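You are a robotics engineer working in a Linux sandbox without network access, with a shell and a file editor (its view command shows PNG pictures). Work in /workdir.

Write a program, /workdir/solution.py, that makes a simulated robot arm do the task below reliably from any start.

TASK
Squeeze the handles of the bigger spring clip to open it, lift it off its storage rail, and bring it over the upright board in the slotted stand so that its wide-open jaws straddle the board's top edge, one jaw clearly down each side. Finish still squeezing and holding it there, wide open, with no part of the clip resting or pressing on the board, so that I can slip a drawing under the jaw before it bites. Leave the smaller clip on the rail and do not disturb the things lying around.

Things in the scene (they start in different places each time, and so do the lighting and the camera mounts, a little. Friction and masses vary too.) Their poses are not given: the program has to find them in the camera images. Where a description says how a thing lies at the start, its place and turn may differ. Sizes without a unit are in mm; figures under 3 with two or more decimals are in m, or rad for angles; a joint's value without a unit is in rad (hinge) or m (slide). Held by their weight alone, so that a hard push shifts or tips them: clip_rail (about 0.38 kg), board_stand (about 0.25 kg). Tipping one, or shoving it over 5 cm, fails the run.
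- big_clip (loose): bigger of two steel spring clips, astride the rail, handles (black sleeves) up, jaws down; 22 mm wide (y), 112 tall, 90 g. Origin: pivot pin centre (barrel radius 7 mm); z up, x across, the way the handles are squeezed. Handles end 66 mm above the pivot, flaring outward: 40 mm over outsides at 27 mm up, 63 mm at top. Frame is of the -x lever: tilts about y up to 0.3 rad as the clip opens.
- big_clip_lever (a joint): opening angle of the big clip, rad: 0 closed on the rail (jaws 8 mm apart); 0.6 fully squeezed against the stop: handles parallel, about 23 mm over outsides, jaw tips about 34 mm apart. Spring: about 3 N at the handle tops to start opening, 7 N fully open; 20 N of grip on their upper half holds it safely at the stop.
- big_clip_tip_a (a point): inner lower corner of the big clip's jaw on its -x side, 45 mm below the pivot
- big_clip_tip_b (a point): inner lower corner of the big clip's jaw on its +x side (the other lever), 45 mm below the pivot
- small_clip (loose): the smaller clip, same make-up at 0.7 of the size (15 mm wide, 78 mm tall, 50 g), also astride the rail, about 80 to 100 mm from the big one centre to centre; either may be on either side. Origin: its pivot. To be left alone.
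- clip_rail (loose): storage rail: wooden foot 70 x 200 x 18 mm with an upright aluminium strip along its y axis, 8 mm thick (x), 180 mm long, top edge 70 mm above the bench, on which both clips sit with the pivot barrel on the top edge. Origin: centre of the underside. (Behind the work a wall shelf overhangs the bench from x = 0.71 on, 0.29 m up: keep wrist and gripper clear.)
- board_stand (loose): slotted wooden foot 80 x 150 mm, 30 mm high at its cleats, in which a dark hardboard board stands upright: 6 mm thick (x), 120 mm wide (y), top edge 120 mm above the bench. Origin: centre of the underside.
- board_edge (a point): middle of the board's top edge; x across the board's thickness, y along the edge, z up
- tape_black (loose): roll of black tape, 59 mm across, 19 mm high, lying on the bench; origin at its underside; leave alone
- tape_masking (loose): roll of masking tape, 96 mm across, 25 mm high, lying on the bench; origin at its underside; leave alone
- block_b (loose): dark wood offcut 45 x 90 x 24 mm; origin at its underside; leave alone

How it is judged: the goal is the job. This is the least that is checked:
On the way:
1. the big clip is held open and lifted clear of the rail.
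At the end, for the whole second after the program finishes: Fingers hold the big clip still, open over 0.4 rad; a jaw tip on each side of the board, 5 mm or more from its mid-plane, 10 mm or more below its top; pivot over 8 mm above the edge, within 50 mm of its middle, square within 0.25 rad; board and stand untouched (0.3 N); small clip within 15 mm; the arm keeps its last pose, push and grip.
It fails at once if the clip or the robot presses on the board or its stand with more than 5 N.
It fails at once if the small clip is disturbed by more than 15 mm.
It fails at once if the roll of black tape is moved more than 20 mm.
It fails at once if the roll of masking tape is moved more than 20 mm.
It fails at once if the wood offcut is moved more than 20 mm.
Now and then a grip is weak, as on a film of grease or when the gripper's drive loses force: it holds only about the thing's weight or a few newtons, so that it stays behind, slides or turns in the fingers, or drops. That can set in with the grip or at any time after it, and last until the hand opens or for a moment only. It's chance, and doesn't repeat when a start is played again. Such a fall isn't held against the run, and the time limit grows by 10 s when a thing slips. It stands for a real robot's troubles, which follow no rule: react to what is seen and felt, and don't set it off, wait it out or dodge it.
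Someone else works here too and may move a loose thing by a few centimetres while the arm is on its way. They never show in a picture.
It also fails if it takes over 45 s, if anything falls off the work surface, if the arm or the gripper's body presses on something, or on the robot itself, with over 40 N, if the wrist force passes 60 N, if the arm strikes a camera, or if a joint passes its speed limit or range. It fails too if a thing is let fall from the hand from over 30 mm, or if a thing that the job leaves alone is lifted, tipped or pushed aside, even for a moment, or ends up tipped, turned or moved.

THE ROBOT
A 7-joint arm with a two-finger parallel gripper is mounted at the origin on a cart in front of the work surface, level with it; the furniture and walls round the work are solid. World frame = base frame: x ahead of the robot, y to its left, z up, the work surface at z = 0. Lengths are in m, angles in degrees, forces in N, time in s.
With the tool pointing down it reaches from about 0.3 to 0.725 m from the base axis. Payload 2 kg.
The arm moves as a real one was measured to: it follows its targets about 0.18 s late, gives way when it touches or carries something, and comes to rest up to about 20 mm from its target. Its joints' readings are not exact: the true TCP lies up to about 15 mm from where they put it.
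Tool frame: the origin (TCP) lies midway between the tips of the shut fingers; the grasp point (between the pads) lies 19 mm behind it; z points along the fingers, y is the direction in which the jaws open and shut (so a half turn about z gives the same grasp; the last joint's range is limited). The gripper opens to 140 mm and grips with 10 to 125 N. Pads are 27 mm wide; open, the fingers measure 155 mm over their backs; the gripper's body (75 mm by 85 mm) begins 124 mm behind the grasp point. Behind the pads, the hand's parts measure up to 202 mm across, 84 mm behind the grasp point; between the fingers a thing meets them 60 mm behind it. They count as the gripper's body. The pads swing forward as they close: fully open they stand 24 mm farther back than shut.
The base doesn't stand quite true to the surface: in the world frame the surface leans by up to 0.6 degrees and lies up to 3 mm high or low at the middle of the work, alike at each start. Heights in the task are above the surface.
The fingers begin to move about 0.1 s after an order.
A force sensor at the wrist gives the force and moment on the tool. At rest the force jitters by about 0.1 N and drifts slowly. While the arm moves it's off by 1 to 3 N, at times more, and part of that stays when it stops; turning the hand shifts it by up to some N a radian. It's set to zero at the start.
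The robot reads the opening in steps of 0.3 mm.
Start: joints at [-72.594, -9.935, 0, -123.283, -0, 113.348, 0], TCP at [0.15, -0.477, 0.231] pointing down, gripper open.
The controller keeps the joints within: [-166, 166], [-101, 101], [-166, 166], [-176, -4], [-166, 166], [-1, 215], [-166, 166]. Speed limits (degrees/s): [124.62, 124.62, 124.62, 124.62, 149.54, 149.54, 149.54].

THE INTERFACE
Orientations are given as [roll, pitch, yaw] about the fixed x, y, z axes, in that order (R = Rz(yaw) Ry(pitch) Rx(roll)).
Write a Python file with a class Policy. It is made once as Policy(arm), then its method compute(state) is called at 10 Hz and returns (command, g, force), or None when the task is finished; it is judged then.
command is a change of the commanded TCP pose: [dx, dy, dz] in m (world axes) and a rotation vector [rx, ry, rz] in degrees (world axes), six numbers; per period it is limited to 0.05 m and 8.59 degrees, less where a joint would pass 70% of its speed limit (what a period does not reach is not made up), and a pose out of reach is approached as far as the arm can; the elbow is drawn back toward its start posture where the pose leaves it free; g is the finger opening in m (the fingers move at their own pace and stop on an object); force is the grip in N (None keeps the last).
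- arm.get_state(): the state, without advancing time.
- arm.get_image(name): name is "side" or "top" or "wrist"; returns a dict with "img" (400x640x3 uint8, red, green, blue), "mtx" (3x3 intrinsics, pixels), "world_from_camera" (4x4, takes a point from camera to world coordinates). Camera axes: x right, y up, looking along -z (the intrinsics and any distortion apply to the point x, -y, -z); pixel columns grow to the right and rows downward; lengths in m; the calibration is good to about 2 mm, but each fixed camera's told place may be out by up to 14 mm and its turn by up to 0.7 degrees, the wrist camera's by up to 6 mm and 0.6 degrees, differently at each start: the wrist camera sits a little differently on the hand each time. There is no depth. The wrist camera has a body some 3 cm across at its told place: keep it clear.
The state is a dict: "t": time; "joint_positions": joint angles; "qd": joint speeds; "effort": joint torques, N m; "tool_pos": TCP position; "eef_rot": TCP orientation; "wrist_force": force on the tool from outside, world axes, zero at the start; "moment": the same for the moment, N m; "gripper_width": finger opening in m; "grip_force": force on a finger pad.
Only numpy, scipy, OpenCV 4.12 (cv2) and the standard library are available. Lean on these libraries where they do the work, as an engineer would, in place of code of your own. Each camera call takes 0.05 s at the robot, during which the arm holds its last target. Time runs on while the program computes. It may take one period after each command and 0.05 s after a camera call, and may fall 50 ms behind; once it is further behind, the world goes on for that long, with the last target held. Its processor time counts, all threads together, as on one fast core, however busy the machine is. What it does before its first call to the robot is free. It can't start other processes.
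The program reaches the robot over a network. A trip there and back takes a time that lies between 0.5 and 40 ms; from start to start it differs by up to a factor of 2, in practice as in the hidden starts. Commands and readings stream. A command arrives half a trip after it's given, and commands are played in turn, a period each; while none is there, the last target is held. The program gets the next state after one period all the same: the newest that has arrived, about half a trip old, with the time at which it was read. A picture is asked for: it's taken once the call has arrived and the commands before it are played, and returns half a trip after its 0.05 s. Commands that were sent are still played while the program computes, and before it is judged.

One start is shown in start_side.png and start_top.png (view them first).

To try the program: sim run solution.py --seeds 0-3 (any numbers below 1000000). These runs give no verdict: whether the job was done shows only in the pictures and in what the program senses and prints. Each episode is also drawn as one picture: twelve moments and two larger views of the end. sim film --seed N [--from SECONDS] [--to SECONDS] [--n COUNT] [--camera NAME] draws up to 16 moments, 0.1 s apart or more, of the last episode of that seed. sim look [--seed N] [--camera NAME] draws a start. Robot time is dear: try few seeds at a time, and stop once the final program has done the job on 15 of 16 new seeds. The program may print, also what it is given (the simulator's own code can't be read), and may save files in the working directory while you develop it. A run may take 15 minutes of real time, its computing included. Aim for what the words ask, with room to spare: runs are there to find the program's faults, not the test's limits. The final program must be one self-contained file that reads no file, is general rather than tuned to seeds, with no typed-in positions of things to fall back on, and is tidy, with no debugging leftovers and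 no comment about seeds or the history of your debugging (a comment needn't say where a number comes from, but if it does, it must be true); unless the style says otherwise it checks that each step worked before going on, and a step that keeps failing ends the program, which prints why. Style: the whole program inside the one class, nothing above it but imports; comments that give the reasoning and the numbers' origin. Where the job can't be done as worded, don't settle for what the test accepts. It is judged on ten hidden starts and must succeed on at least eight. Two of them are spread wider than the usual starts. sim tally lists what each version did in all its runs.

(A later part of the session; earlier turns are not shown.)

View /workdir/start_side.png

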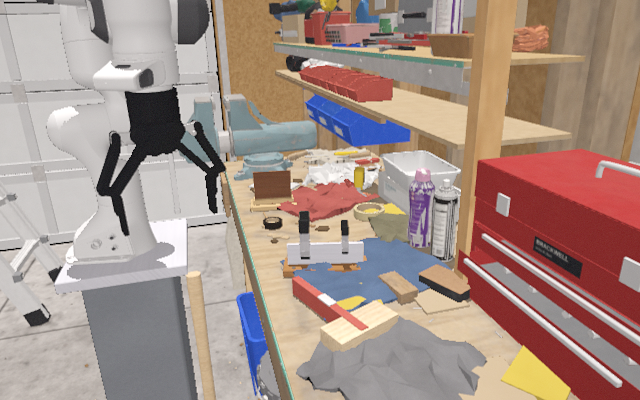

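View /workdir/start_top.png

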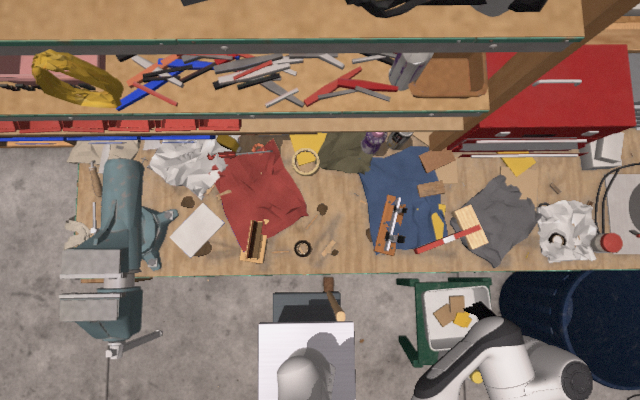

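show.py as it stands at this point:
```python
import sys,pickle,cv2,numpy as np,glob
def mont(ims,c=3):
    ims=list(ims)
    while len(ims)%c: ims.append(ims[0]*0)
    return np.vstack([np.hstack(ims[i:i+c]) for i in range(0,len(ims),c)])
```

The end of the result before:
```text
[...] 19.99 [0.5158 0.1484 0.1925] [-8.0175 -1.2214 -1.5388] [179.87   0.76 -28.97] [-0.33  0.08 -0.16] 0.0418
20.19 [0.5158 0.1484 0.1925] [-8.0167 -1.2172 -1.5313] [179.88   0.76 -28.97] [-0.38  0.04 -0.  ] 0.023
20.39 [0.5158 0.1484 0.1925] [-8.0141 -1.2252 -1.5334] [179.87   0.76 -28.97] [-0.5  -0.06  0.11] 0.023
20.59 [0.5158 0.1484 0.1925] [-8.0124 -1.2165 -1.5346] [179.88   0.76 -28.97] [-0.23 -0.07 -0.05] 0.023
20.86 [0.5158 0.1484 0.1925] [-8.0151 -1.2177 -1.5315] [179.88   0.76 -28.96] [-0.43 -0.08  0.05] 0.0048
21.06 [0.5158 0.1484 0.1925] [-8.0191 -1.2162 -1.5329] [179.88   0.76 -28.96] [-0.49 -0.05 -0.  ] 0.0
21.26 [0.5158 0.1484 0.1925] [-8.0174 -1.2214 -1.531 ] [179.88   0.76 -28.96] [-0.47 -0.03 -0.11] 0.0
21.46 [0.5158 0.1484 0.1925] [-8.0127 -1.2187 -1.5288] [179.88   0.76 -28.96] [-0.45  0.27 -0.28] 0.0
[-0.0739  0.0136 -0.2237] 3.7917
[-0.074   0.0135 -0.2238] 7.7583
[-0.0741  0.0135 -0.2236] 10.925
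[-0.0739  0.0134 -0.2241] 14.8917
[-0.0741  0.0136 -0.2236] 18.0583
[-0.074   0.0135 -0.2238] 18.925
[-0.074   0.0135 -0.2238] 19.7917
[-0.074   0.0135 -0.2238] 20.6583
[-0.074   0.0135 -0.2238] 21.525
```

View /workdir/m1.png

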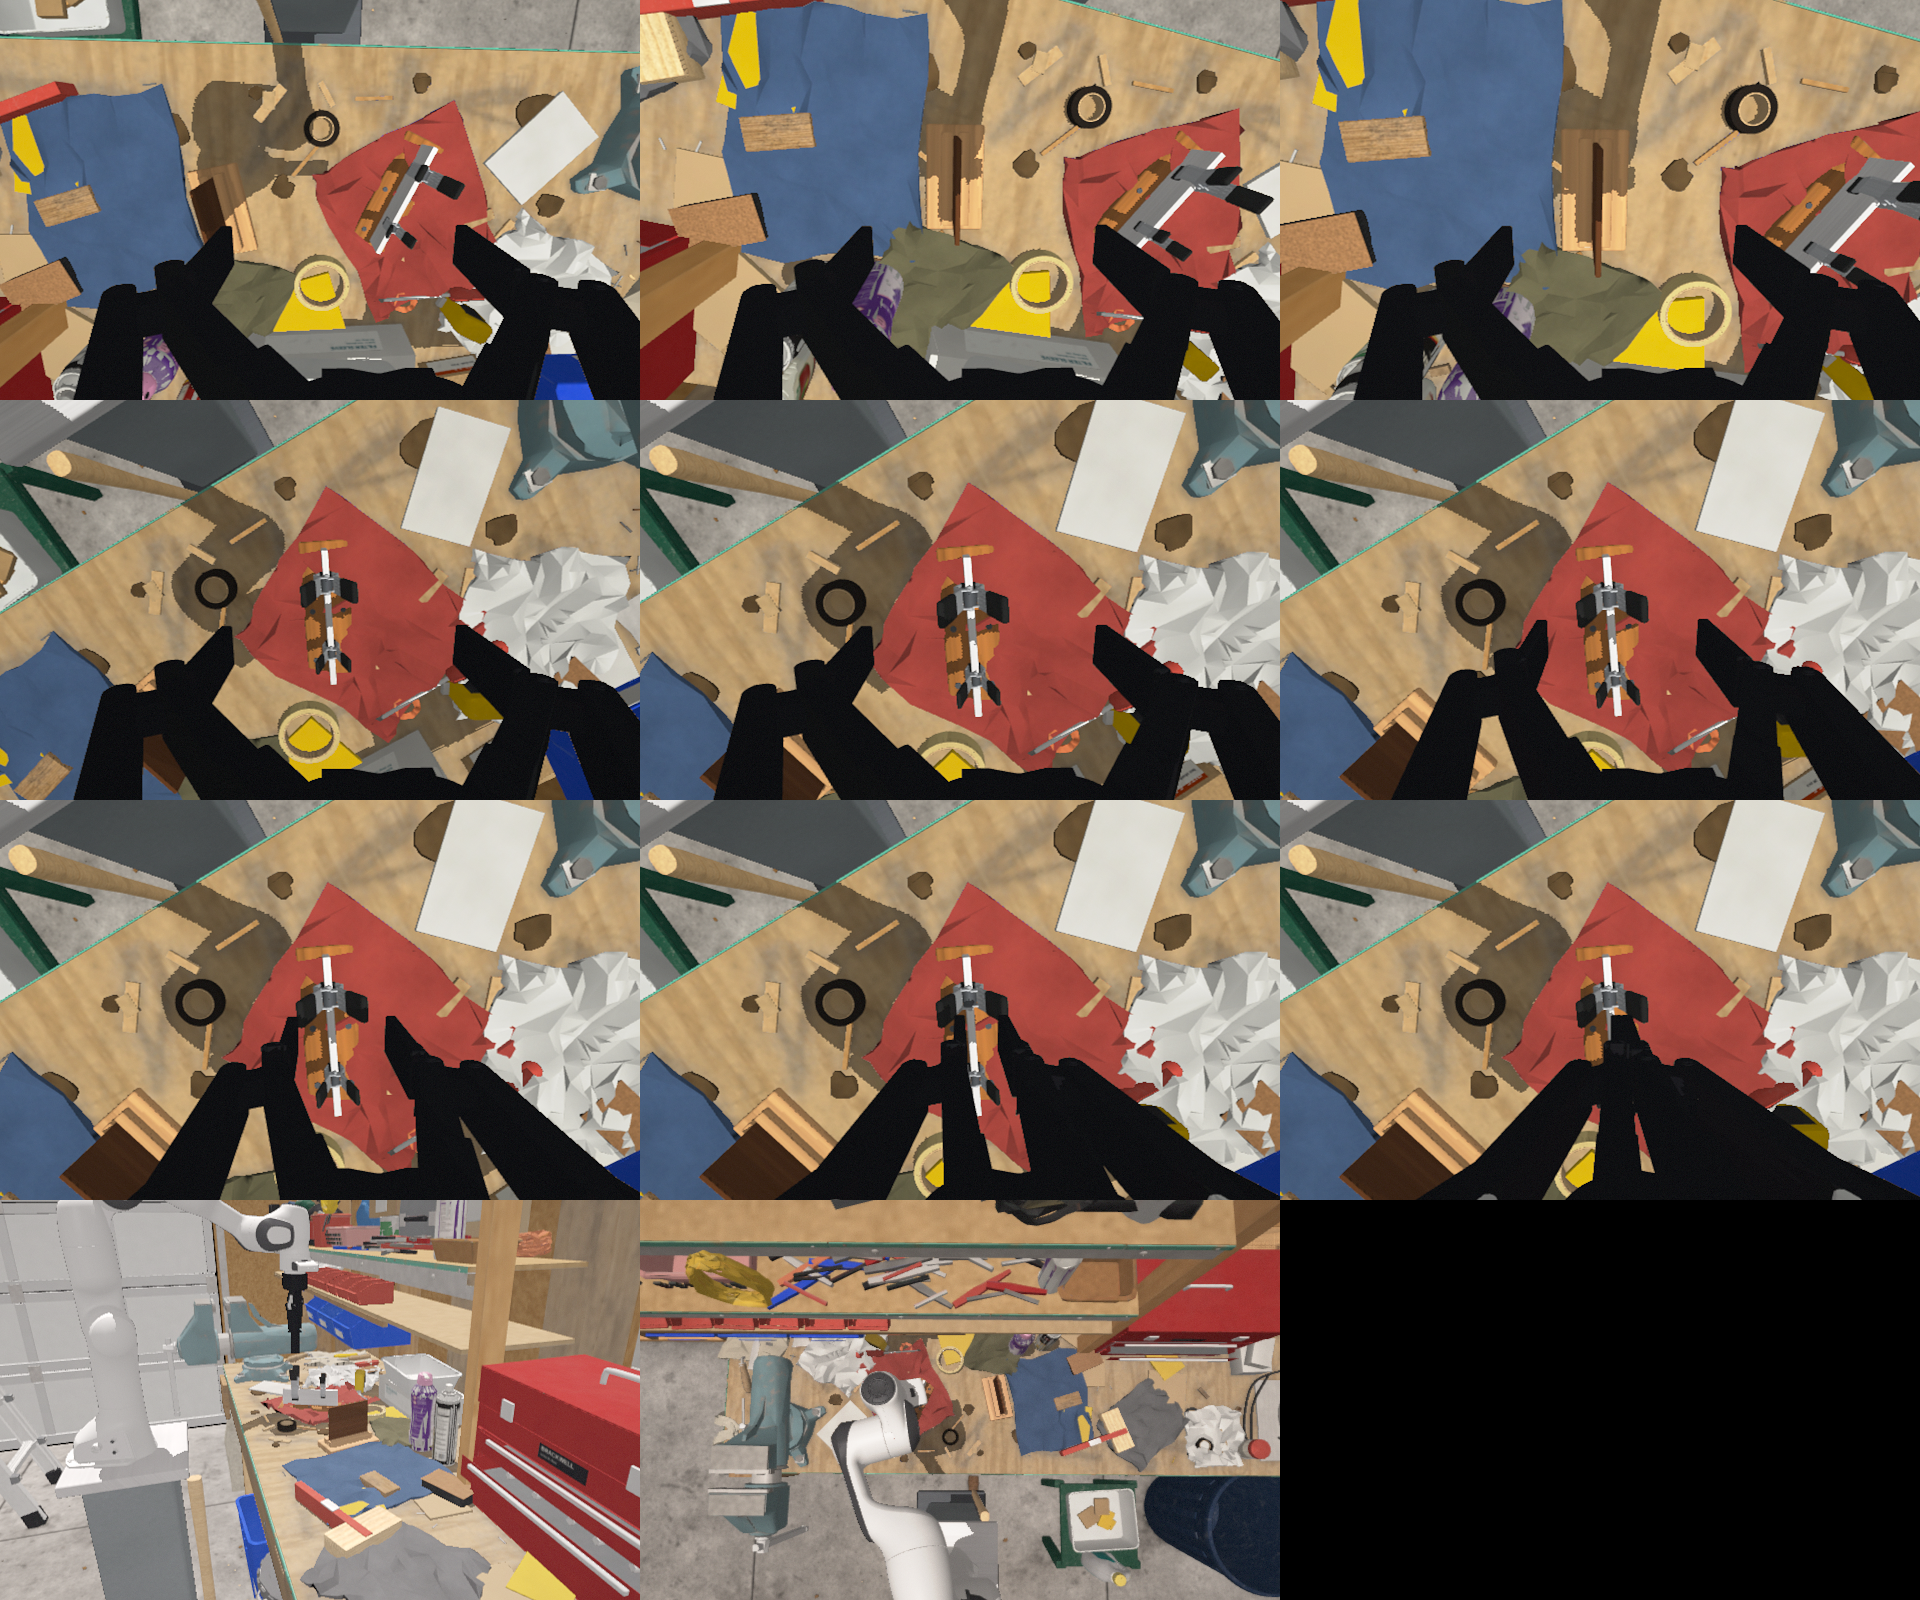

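```bash
cd /workdir; python3 -c "
from show import *
log,sh=pickle.load(open(glob.glob('d/p1*')[0],'rb'))
z=lambda i,x,y:cv2.resize(sh[i]['img'][y:y+200,x:x+160,::-1],None,fx=4,fy=4,interpolation=cv2.INTER_NEAREST)
cv2.imwrite('m1.png',mont([z(2,330,100),z(4,240,110),z(6,250,130),z(8,250,130),z(9,250,130),z(10,250,130)],3))
"
```

View /workdir/m1.png

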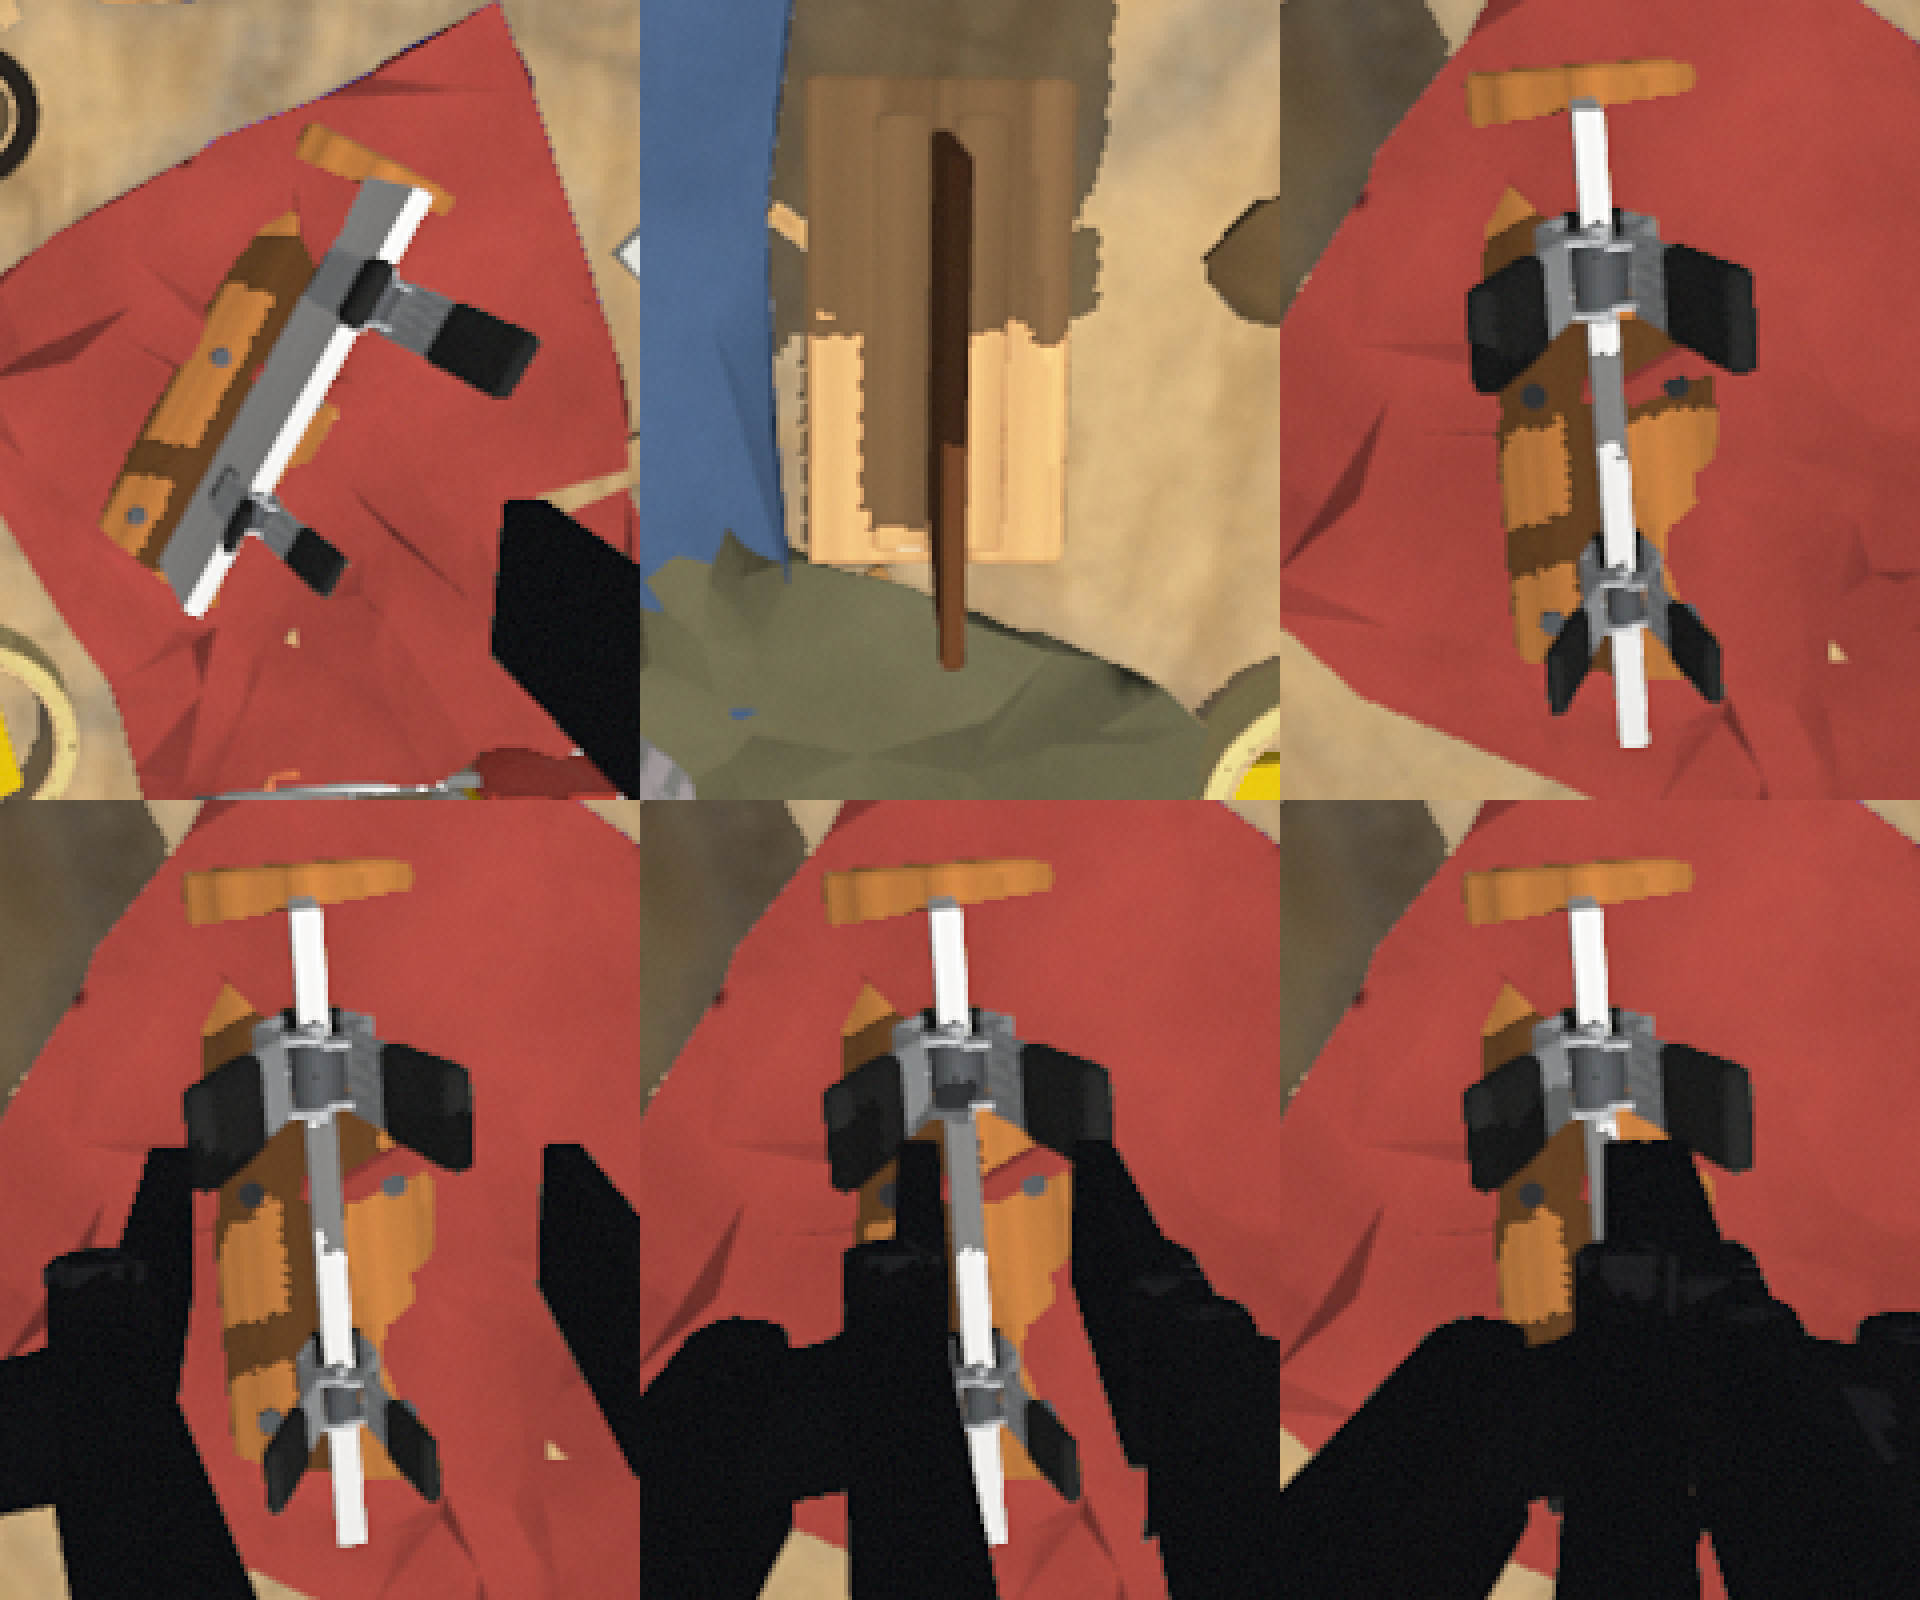

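```bash
cd /workdir; cat base.py > probe2.py; cat >> probe2.py <<'E'
class Policy(Base):
    name='p2'
    def run(s):
        s.shot('top','side','wrist')
        return
        yield
E
sim run probe2.py --seeds 1-16 | grep -c ran; python3 -c "
from show import *
F=sorted(glob.glob('d/p2*'))
S=[pickle.load(open(f,'rb'))[1] for f in F]
z=lambda im:cv2.resize(im[...,::-1],None,fx=1.6,fy=1.6,interpolation=cv2.INTER_CUBIC)
cv2.imwrite('m1.png',mont([z(s[0]['img'][120:290,170:470]) for s in S],4))
cv2.imwrite('m2.png',mont([z(s[1]['img'][140:310,190:490]) for s in S],4))
cv2.imwrite('m3.png',mont([s[2]['img'][180:400:,150:550,::-1] for s in S],4))
from scipy.spatial.transform import Rotation as R
np.set_printoptions(precision=4,suppress=True,linewidth=200)
for s in S:
    s=s[2];st=s['st'];T=np.eye(4);T[:3,:3]=R.from_euler('xyz',st['eef_rot'],degrees=True).as_matrix();T[:3,3]=st['tool_pos']
    M=np.linalg.inv(T)@s['world_from_camera'];print(M[:3,3],R.from_matrix(M[:3,:3]).as_euler('xyz',degrees=True),s['mtx'][[0,0,1],[0,2,2]],st['tool_pos'])
"
```

View /workdir/m1.png

View /workdir/m2.png

```text
16
[-0.074   0.0135 -0.2238] [167.1836   0.015  -89.9796] [330.8946 320.0016 195.2019] [ 0.1495 -0.4768  0.2281]
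[-0.074   0.0135 -0.2238] [167.1839   0.0144 -89.981 ] [330.8946 320.0016 195.2019] [ 0.1495 -0.4768  0.2281]
[-0.074   0.0135 -0.2238] [167.1831   0.0154 -89.9804] [330.8946 320.0016 195.2019] [ 0.1495 -0.4768  0.2281]
[-0.074   0.0135 -0.2238] [167.1838   0.0148 -89.9811] [330.8946 320.0016 195.2019] [ 0.1495 -0.4768  0.2281]
[-0.074   0.0135 -0.2238] [167.1834   0.015  -89.9799] [330.8946 320.0016 195.2019] [ 0.1495 -0.4768  0.2281]
[-0.074   0.0135 -0.2238] [167.1847   0.0152 -89.9808] [330.8946 320.0016 195.2019] [ 0.1495 -0.4768  0.2281]
[-0.074   0.0135 -0.2238] [167.1838   0.0147 -89.9803] [330.8946 320.0016 195.2019] [ 0.1495 -0.4768  0.2281]
[-0.074   0.0135 -0.2238] [167.1833   0.0145 -89.9814] [330.8946 320.0016 195.2019] [ 0.1495 -0.4768  0.2281]
[-0.074   0.0135 -0.2238] [167.1842   0.0151 -89.9807] [330.8946 320.0016 195.2019] [ 0.1495 -0.4768  0.2281]
[-0.074   0.0135 -0.2238] [167.1834   0.0145 -89.9815] [330.8946 320.0016 195.2019] [ 0.1495 -0.4768  0.2281]
[-0.074   0.0135 -0.2238] [167.1833   0.0146 -89.9817] [330.8946 320.0016 195.2019] [ 0.1495 -0.4768  0.2281]
[-0.074   0.0135 -0.2238] [167.1827   0.015  -89.9799] [330.8946 320.0016 195.2019] [ 0.1495 -0.4768  0.2281]
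[-0.074   0.0135 -0.2238] [167.184    0.0148 -89.9801] [330.8946 320.0016 195.2019] [ 0.1495 -0.4768  0.2281]
[-0.074   0.0135 -0.2238] [167.1838   0.0147 -89.9803] [330.8946 320.0016 195.2019] [ 0.1495 -0.4768  0.2281]
[-0.074   0.0135 -0.2238] [167.1836   0.0151 -89.9806] [330.8946 320.0016 195.2019] [ 0.1495 -0.4768  0.2281]
[-0.074   0.0135 -0.2238] [167.1829   0.0142 -89.9813] [330.8946 320.0016 195.2019] [ 0.1495 -0.4768  0.2281]
```

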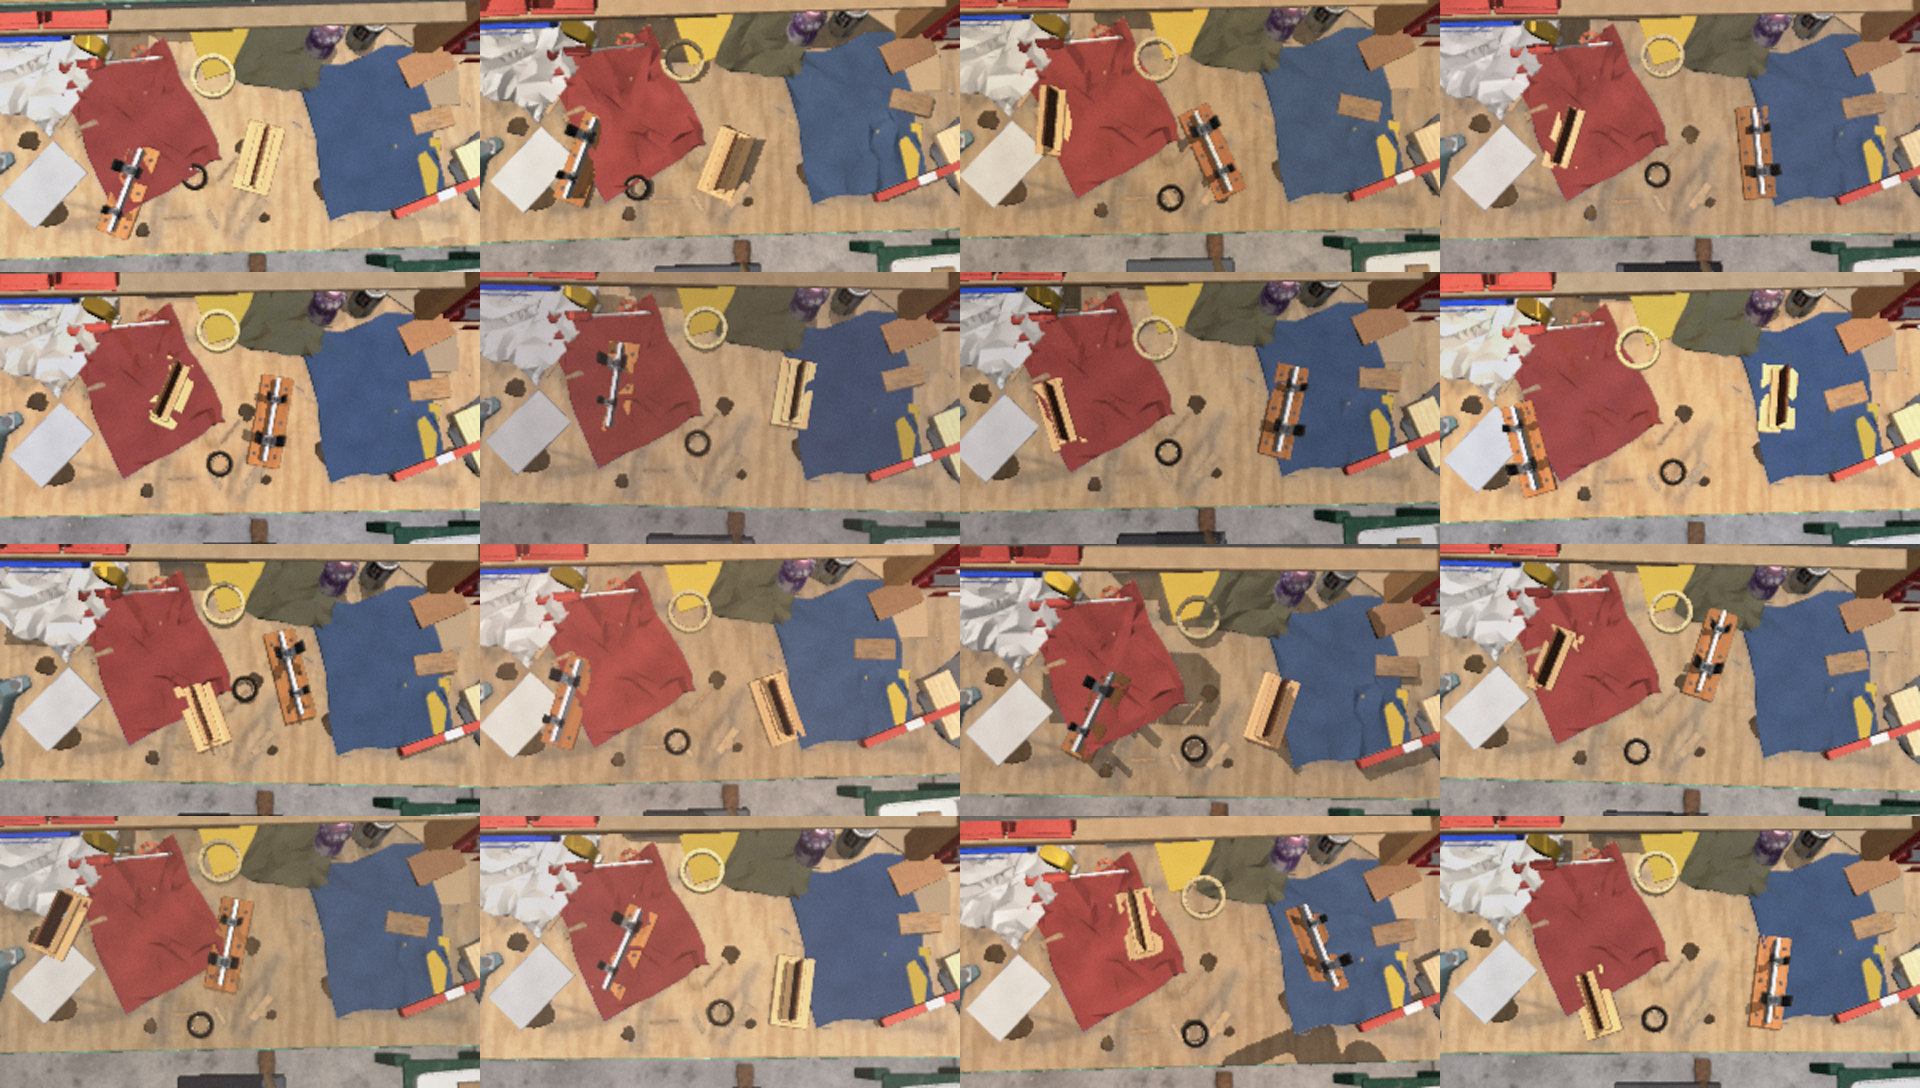

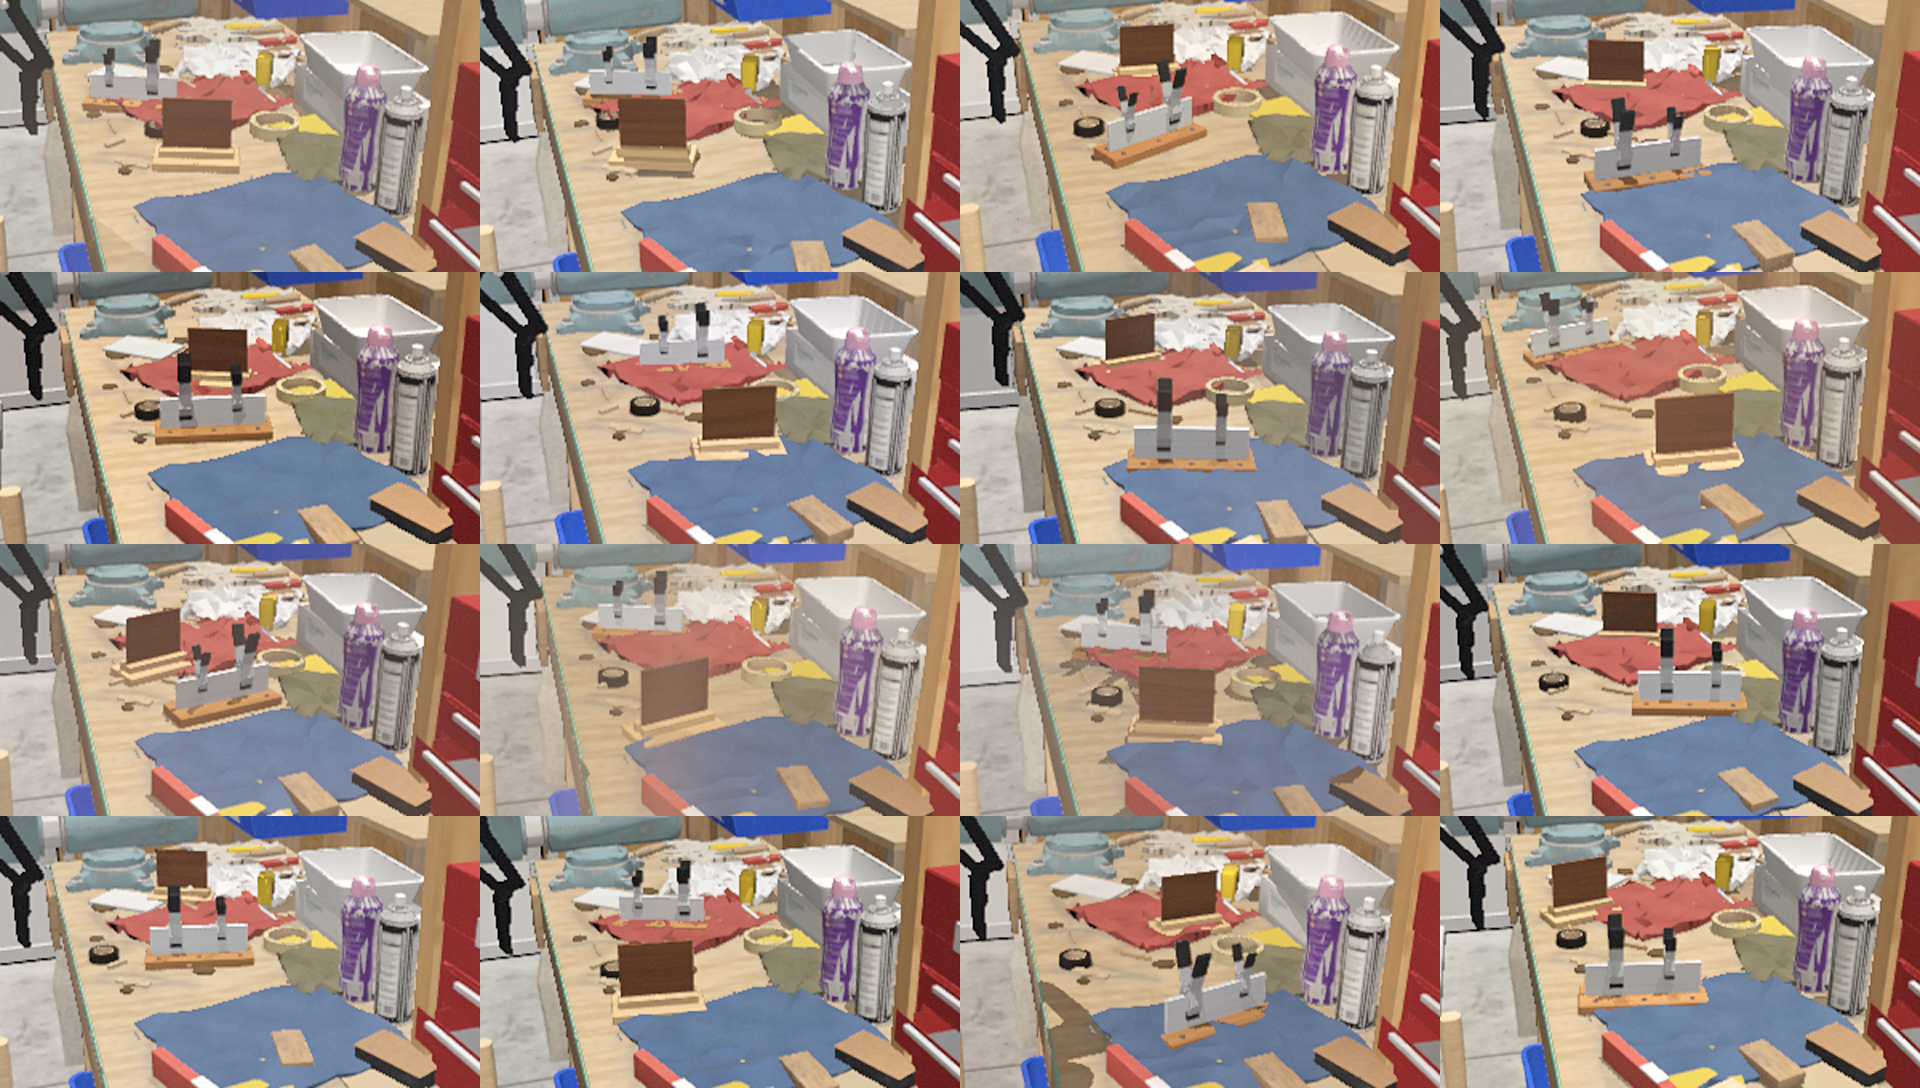

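View /workdir/m3.png

```bash
cd /workdir; python3 -c "
from show import *
F=sorted(glob.glob('d/p2*'))
for f in F:
  S=pickle.load(open(f,'rb'))[1]
  print([ (np.percentile(s['img'].reshape(-1,3),0.3,axis=0),np.percentile(s['img'].reshape(-1,3),99.5,axis=0)) for s in S[::2]], S[2]['img'][330:350,170:200].mean((0,1)).round(),S[2]['img'][330:350,170:200].std((0,1)).round(1),S[2]['img'][330:350,510:540].mean((0,1)).round())
"
```

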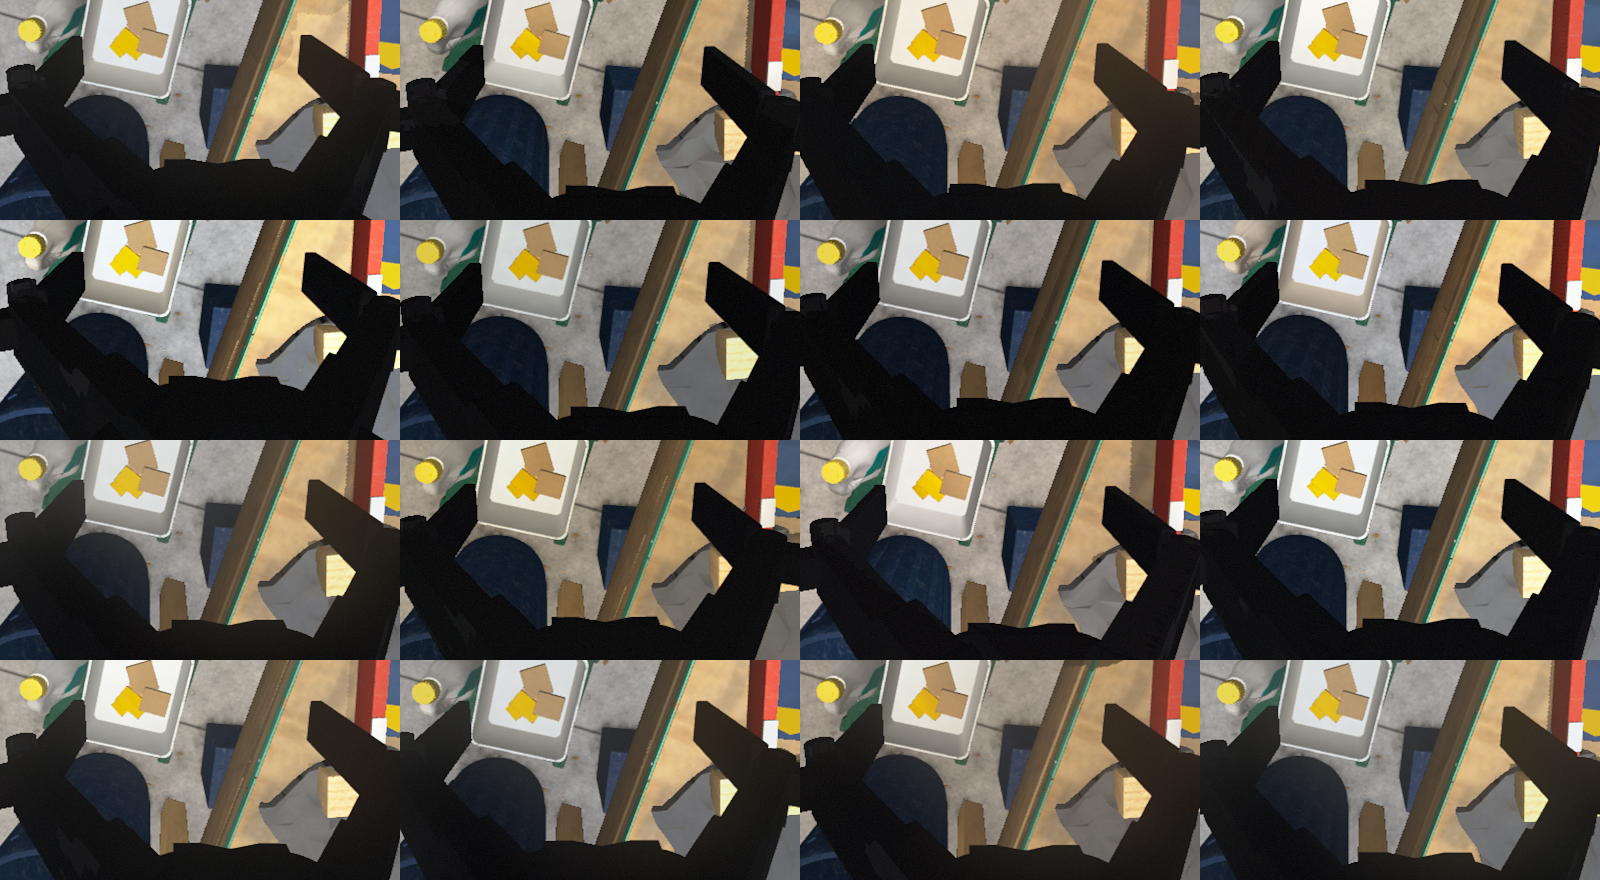

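```text
[(array([ 8., 14., 17.]), array([242., 242., 244.])), (array([7., 6., 6.]), array([244., 232., 234.]))] [28. 30. 33.] [36.  35.5 35.4] [48. 48. 49.]
[(array([13., 16., 16.]), array([246., 241., 236.])), (array([3., 3., 0.]), array([237.005, 230.   , 222.   ]))] [13. 13. 14.] [2.6 3.  3.9] [11. 11. 11.]
[(array([10., 16., 18.]), array([239., 229., 218.])), (array([7., 8., 5.]), array([244., 236., 223.]))] [14. 14. 15.] [2.9 2.6 2.5] [51. 45. 40.]
[(array([13., 19., 21.]), array([242., 238., 238.])), (array([7., 7., 0.]), array([249., 247., 242.]))] [17. 17. 18.] [4.1 4.  3.9] [16. 15. 16.]
[(array([ 5., 10., 14.]), array([237., 237., 242.])), (array([2., 3., 0.]), array([252., 246., 248.]))] [24. 27. 32.] [34.5 34.4 35. ] [20. 20. 21.]
[(array([14., 19., 20.]), array([221., 218., 221.])), (array([1., 1., 0.]), array([233., 220., 213.]))] [12. 12. 13.] [2.9 2.8 2.8] [ 9.  9. 10.]
[(array([ 4.,  8., 12.]), array([228., 225., 226.])), (array([0., 1., 0.]), array([232., 226., 225.]))] [10. 10. 10.] [3.4 3.4 3.4] [10. 10. 10.]
[(array([ 8., 14., 16.]), array([241., 242., 247.])), (array([3., 2., 1.]), array([249., 239., 244.]))] [14. 14. 14.] [4.3 4.  3.8] [13. 12. 13.]
[(array([ 8., 13., 15.]), array([241., 239., 240.])), (array([8., 8., 8.]), array([238., 227., 226.]))] [18. 19. 20.] [2.4 3.1 4.6] [27. 24. 20.]
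[(array([16., 24., 26.]), array([247., 243., 242.])), (array([4., 4., 0.]), array([237., 236., 224.]))] [13. 14. 14.] [2.7 2.9 2.9] [57. 55. 51.]
[(array([14., 16., 16.]), array([237., 229., 225.])), (array([5., 5., 0.]), array([245., 236., 232.]))] [18. 19. 21.] [18.3 17.4 17.4] [17. 16. 18.]
[(array([ 8., 14., 16.]), array([244., 242., 243.])), (array([3., 4., 1.]), array([249., 245., 245.]))] [15. 15. 17.] [3.7 3.8 4. ] [12. 12. 13.]
[(array([21., 28., 32.]), array([241., 242., 240.])), (array([11., 11., 11.]), array([247., 246., 243.]))] [19. 19. 21.] [2.6 3.7 5.6] [27. 23. 20.]
[(array([22., 25., 26.]), array([239., 237., 238.])), (array([8., 8., 8.]), array([240., 223., 223.]))] [16. 16. 17.] [2.8 2.8 2.9] [36. 36. 33.]
[(array([11., 18., 23.]), array([245., 240., 239.])), (array([8., 7., 8.]), array([234., 230., 222.]))] [14. 13. 15.] [2.5 2.5 2.6] [33. 27. 23.]
[(array([ 7., 13., 15.]), array([240., 239., 240.])), (array([10., 10., 10.]), array([236., 227., 227.]))] [18. 18. 19.] [3.  2.9 2.7] [31. 30. 25.]
```

```bash
cd /workdir; cat > t1.py <<'E'
from show import *
np.set_printoptions(precision=3,suppress=True,linewidth=200)
F=sorted(glob.glob('d/p2*'))
S=[pickle.load(open(f,'rb'))[1] for f in F]
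# how the veil over the black fingers relates to a blurred picture
for i in (0,2,8,12,13,14,15,1):
    im=S[i][2]['img'].astype(np.float32)
    m=np.zeros((400,640),np.uint8)
    cv2.fillPoly(m,[np.array(p) for p in ([[470,245],[465,262],[510,300],[480,385],[520,395],[545,295]],[[222,245],[222,262],[180,300],[270,390],[200,395],[170,295]],[[300,385],[460,385],[460,398],[300,398]],[[110,310],[125,310],[130,395],[95,395]],[[590,300],[610,300],[630,395],[600,395]])],1)
    m=m>0; m&=im.max(2)<75
    out=[]
    for lin in (1,2.2):
      L=(im/255)**lin
      for sg in (20,40,80,160):
        b=cv2.GaussianBlur(L,(0,0),sg)
        A=np.c_[b[m].ravel(),np.ones(m.sum()*3)];c,*_=np.linalg.lstsq(A,L[m].ravel(),rcond=None)
        r=(np.maximum(A@c,0)**(1/lin)*255-im[m].ravel()).std()
        out.append((lin,sg,c.round(3).tolist(),round(r,1)))
    print(i,out)
E
python3 t1.py
```

```text
0 [(1, 20, [0.305, 0.034], np.float64(4.7)), (1, 40, [0.209, 0.033], np.float64(5.2)), (1, 80, [0.222, 0.012], np.float64(5.6)), (1, 160, [0.203, -0.003], np.float64(6.2)), (2.2, 20, [0.055, 0.002], np.float64(5.1)), (2.2, 40, [0.033, 0.001], np.float64(5.5)), (2.2, 80, [0.032, -0.0], np.float64(5.7)), (2.2, 160, [0.019, -0.0], np.float64(6.3))]
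2 [(1, 20, [0.429, 0.022], np.float64(6.5)), (1, 40, [0.356, 0.01], np.float64(7.1)), (1, 80, [0.311, -0.006], np.float64(8.9)), (1, 160, [-0.05, 0.101], np.float64(9.9)), (2.2, 20, [0.107, 0.001], np.float64(8.1)), (2.2, 40, [0.078, -0.001], np.float64(8.8)), (2.2, 80, [0.045, -0.0], np.float64(9.9)), (2.2, 160, [0.001, 0.005], np.float64(10.0))]
8 [(1, 20, [0.455, 0.018], np.float64(4.0)), (1, 40, [0.354, 0.007], np.float64(4.7)), (1, 80, [0.418, -0.038], np.float64(5.8)), (1, 160, [0.16, 0.019], np.float64(8.1)), (2.2, 20, [0.101, 0.001], np.float64(5.1)), (2.2, 40, [0.076, -0.001], np.float64(7.1)), (2.2, 80, [0.078, -0.005], np.float64(6.8)), (2.2, 160, [0.026, -0.0], np.float64(8.1))]
12 [(1, 20, [0.298, 0.039], np.float64(4.0)), (1, 40, [0.234, 0.031], np.float64(4.1)), (1, 80, [0.297, -0.006], np.float64(4.3)), (1, 160, [0.186, 0.009], np.float64(5.8)), (2.2, 20, [0.058, 0.002], np.float64(4.3)), (2.2, 40, [0.047, 0.0], np.float64(4.5)), (2.2, 80, [0.05, -0.002], np.float64(4.7)), (2.2, 160, [0.021, 0.0], np.float64(5.9))]
13 [(1, 20, [0.347, 0.03], np.float64(4.0)), (1, 40, [0.331, 0.013], np.float64(3.6)), (1, 80, [0.447, -0.042], np.float64(4.1)), (1, 160, [0.292, -0.028], np.float64(6.7)), (2.2, 20, [0.076, 0.001], np.float64(4.2)), (2.2, 40, [0.059, -0.0], np.float64(3.9)), (2.2, 80, [0.072, -0.004], np.float64(4.9)), (2.2, 160, [0.04, -0.003], np.float64(6.8))]
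14 [(1, 20, [0.498, 0.017], np.float64(4.5)), (1, 40, [0.344, 0.015], np.float64(5.9)), (1, 80, [0.337, -0.008], np.float64(7.5)), (1, 160, [-0.071, 0.109], np.float64(8.8)), (2.2, 20, [0.132, 0.001], np.float64(6.0)), (2.2, 40, [0.082, -0.0], np.float64(7.2)), (2.2, 80, [0.058, -0.001], np.float64(8.5)), (2.2, 160, [-0.001, 0.005], np.float64(8.8))]
15 [(1, 20, [0.47, 0.023], np.float64(4.0)), (1, 40, [0.4, 0.007], np.float64(3.9)), (1, 80, [0.541, -0.065], np.float64(5.5)), (1, 160, [0.118, 0.05], np.float64(9.2)), (2.2, 20, [0.136, 0.001], np.float64(4.4)), (2.2, 40, [0.1, -0.002], np.float64(5.3)), (2.2, 80, [0.106, -0.007], np.float64(7.2)), (2.2, 160, [0.028, 0.002], np.float64(9.3))]
1 [(1, 20, [0.046, 0.04], np.float64(3.5)), (1, 40, [0.01, 0.043], np.float64(3.5)), (1, 80, [0.016, 0.04], np.float64(3.5)), (1, 160, [0.02, 0.037], np.float64(3.5)), (2.2, 20, [0.003, 0.001], np.float64(3.5)), (2.2, 40, [0.001, 0.001], np.float64(3.5)), (2.2, 80, [0.001, 0.001], np.float64(3.5)), (2.2, 160, [0.0, 0.001], np.float64(3.5))]
```

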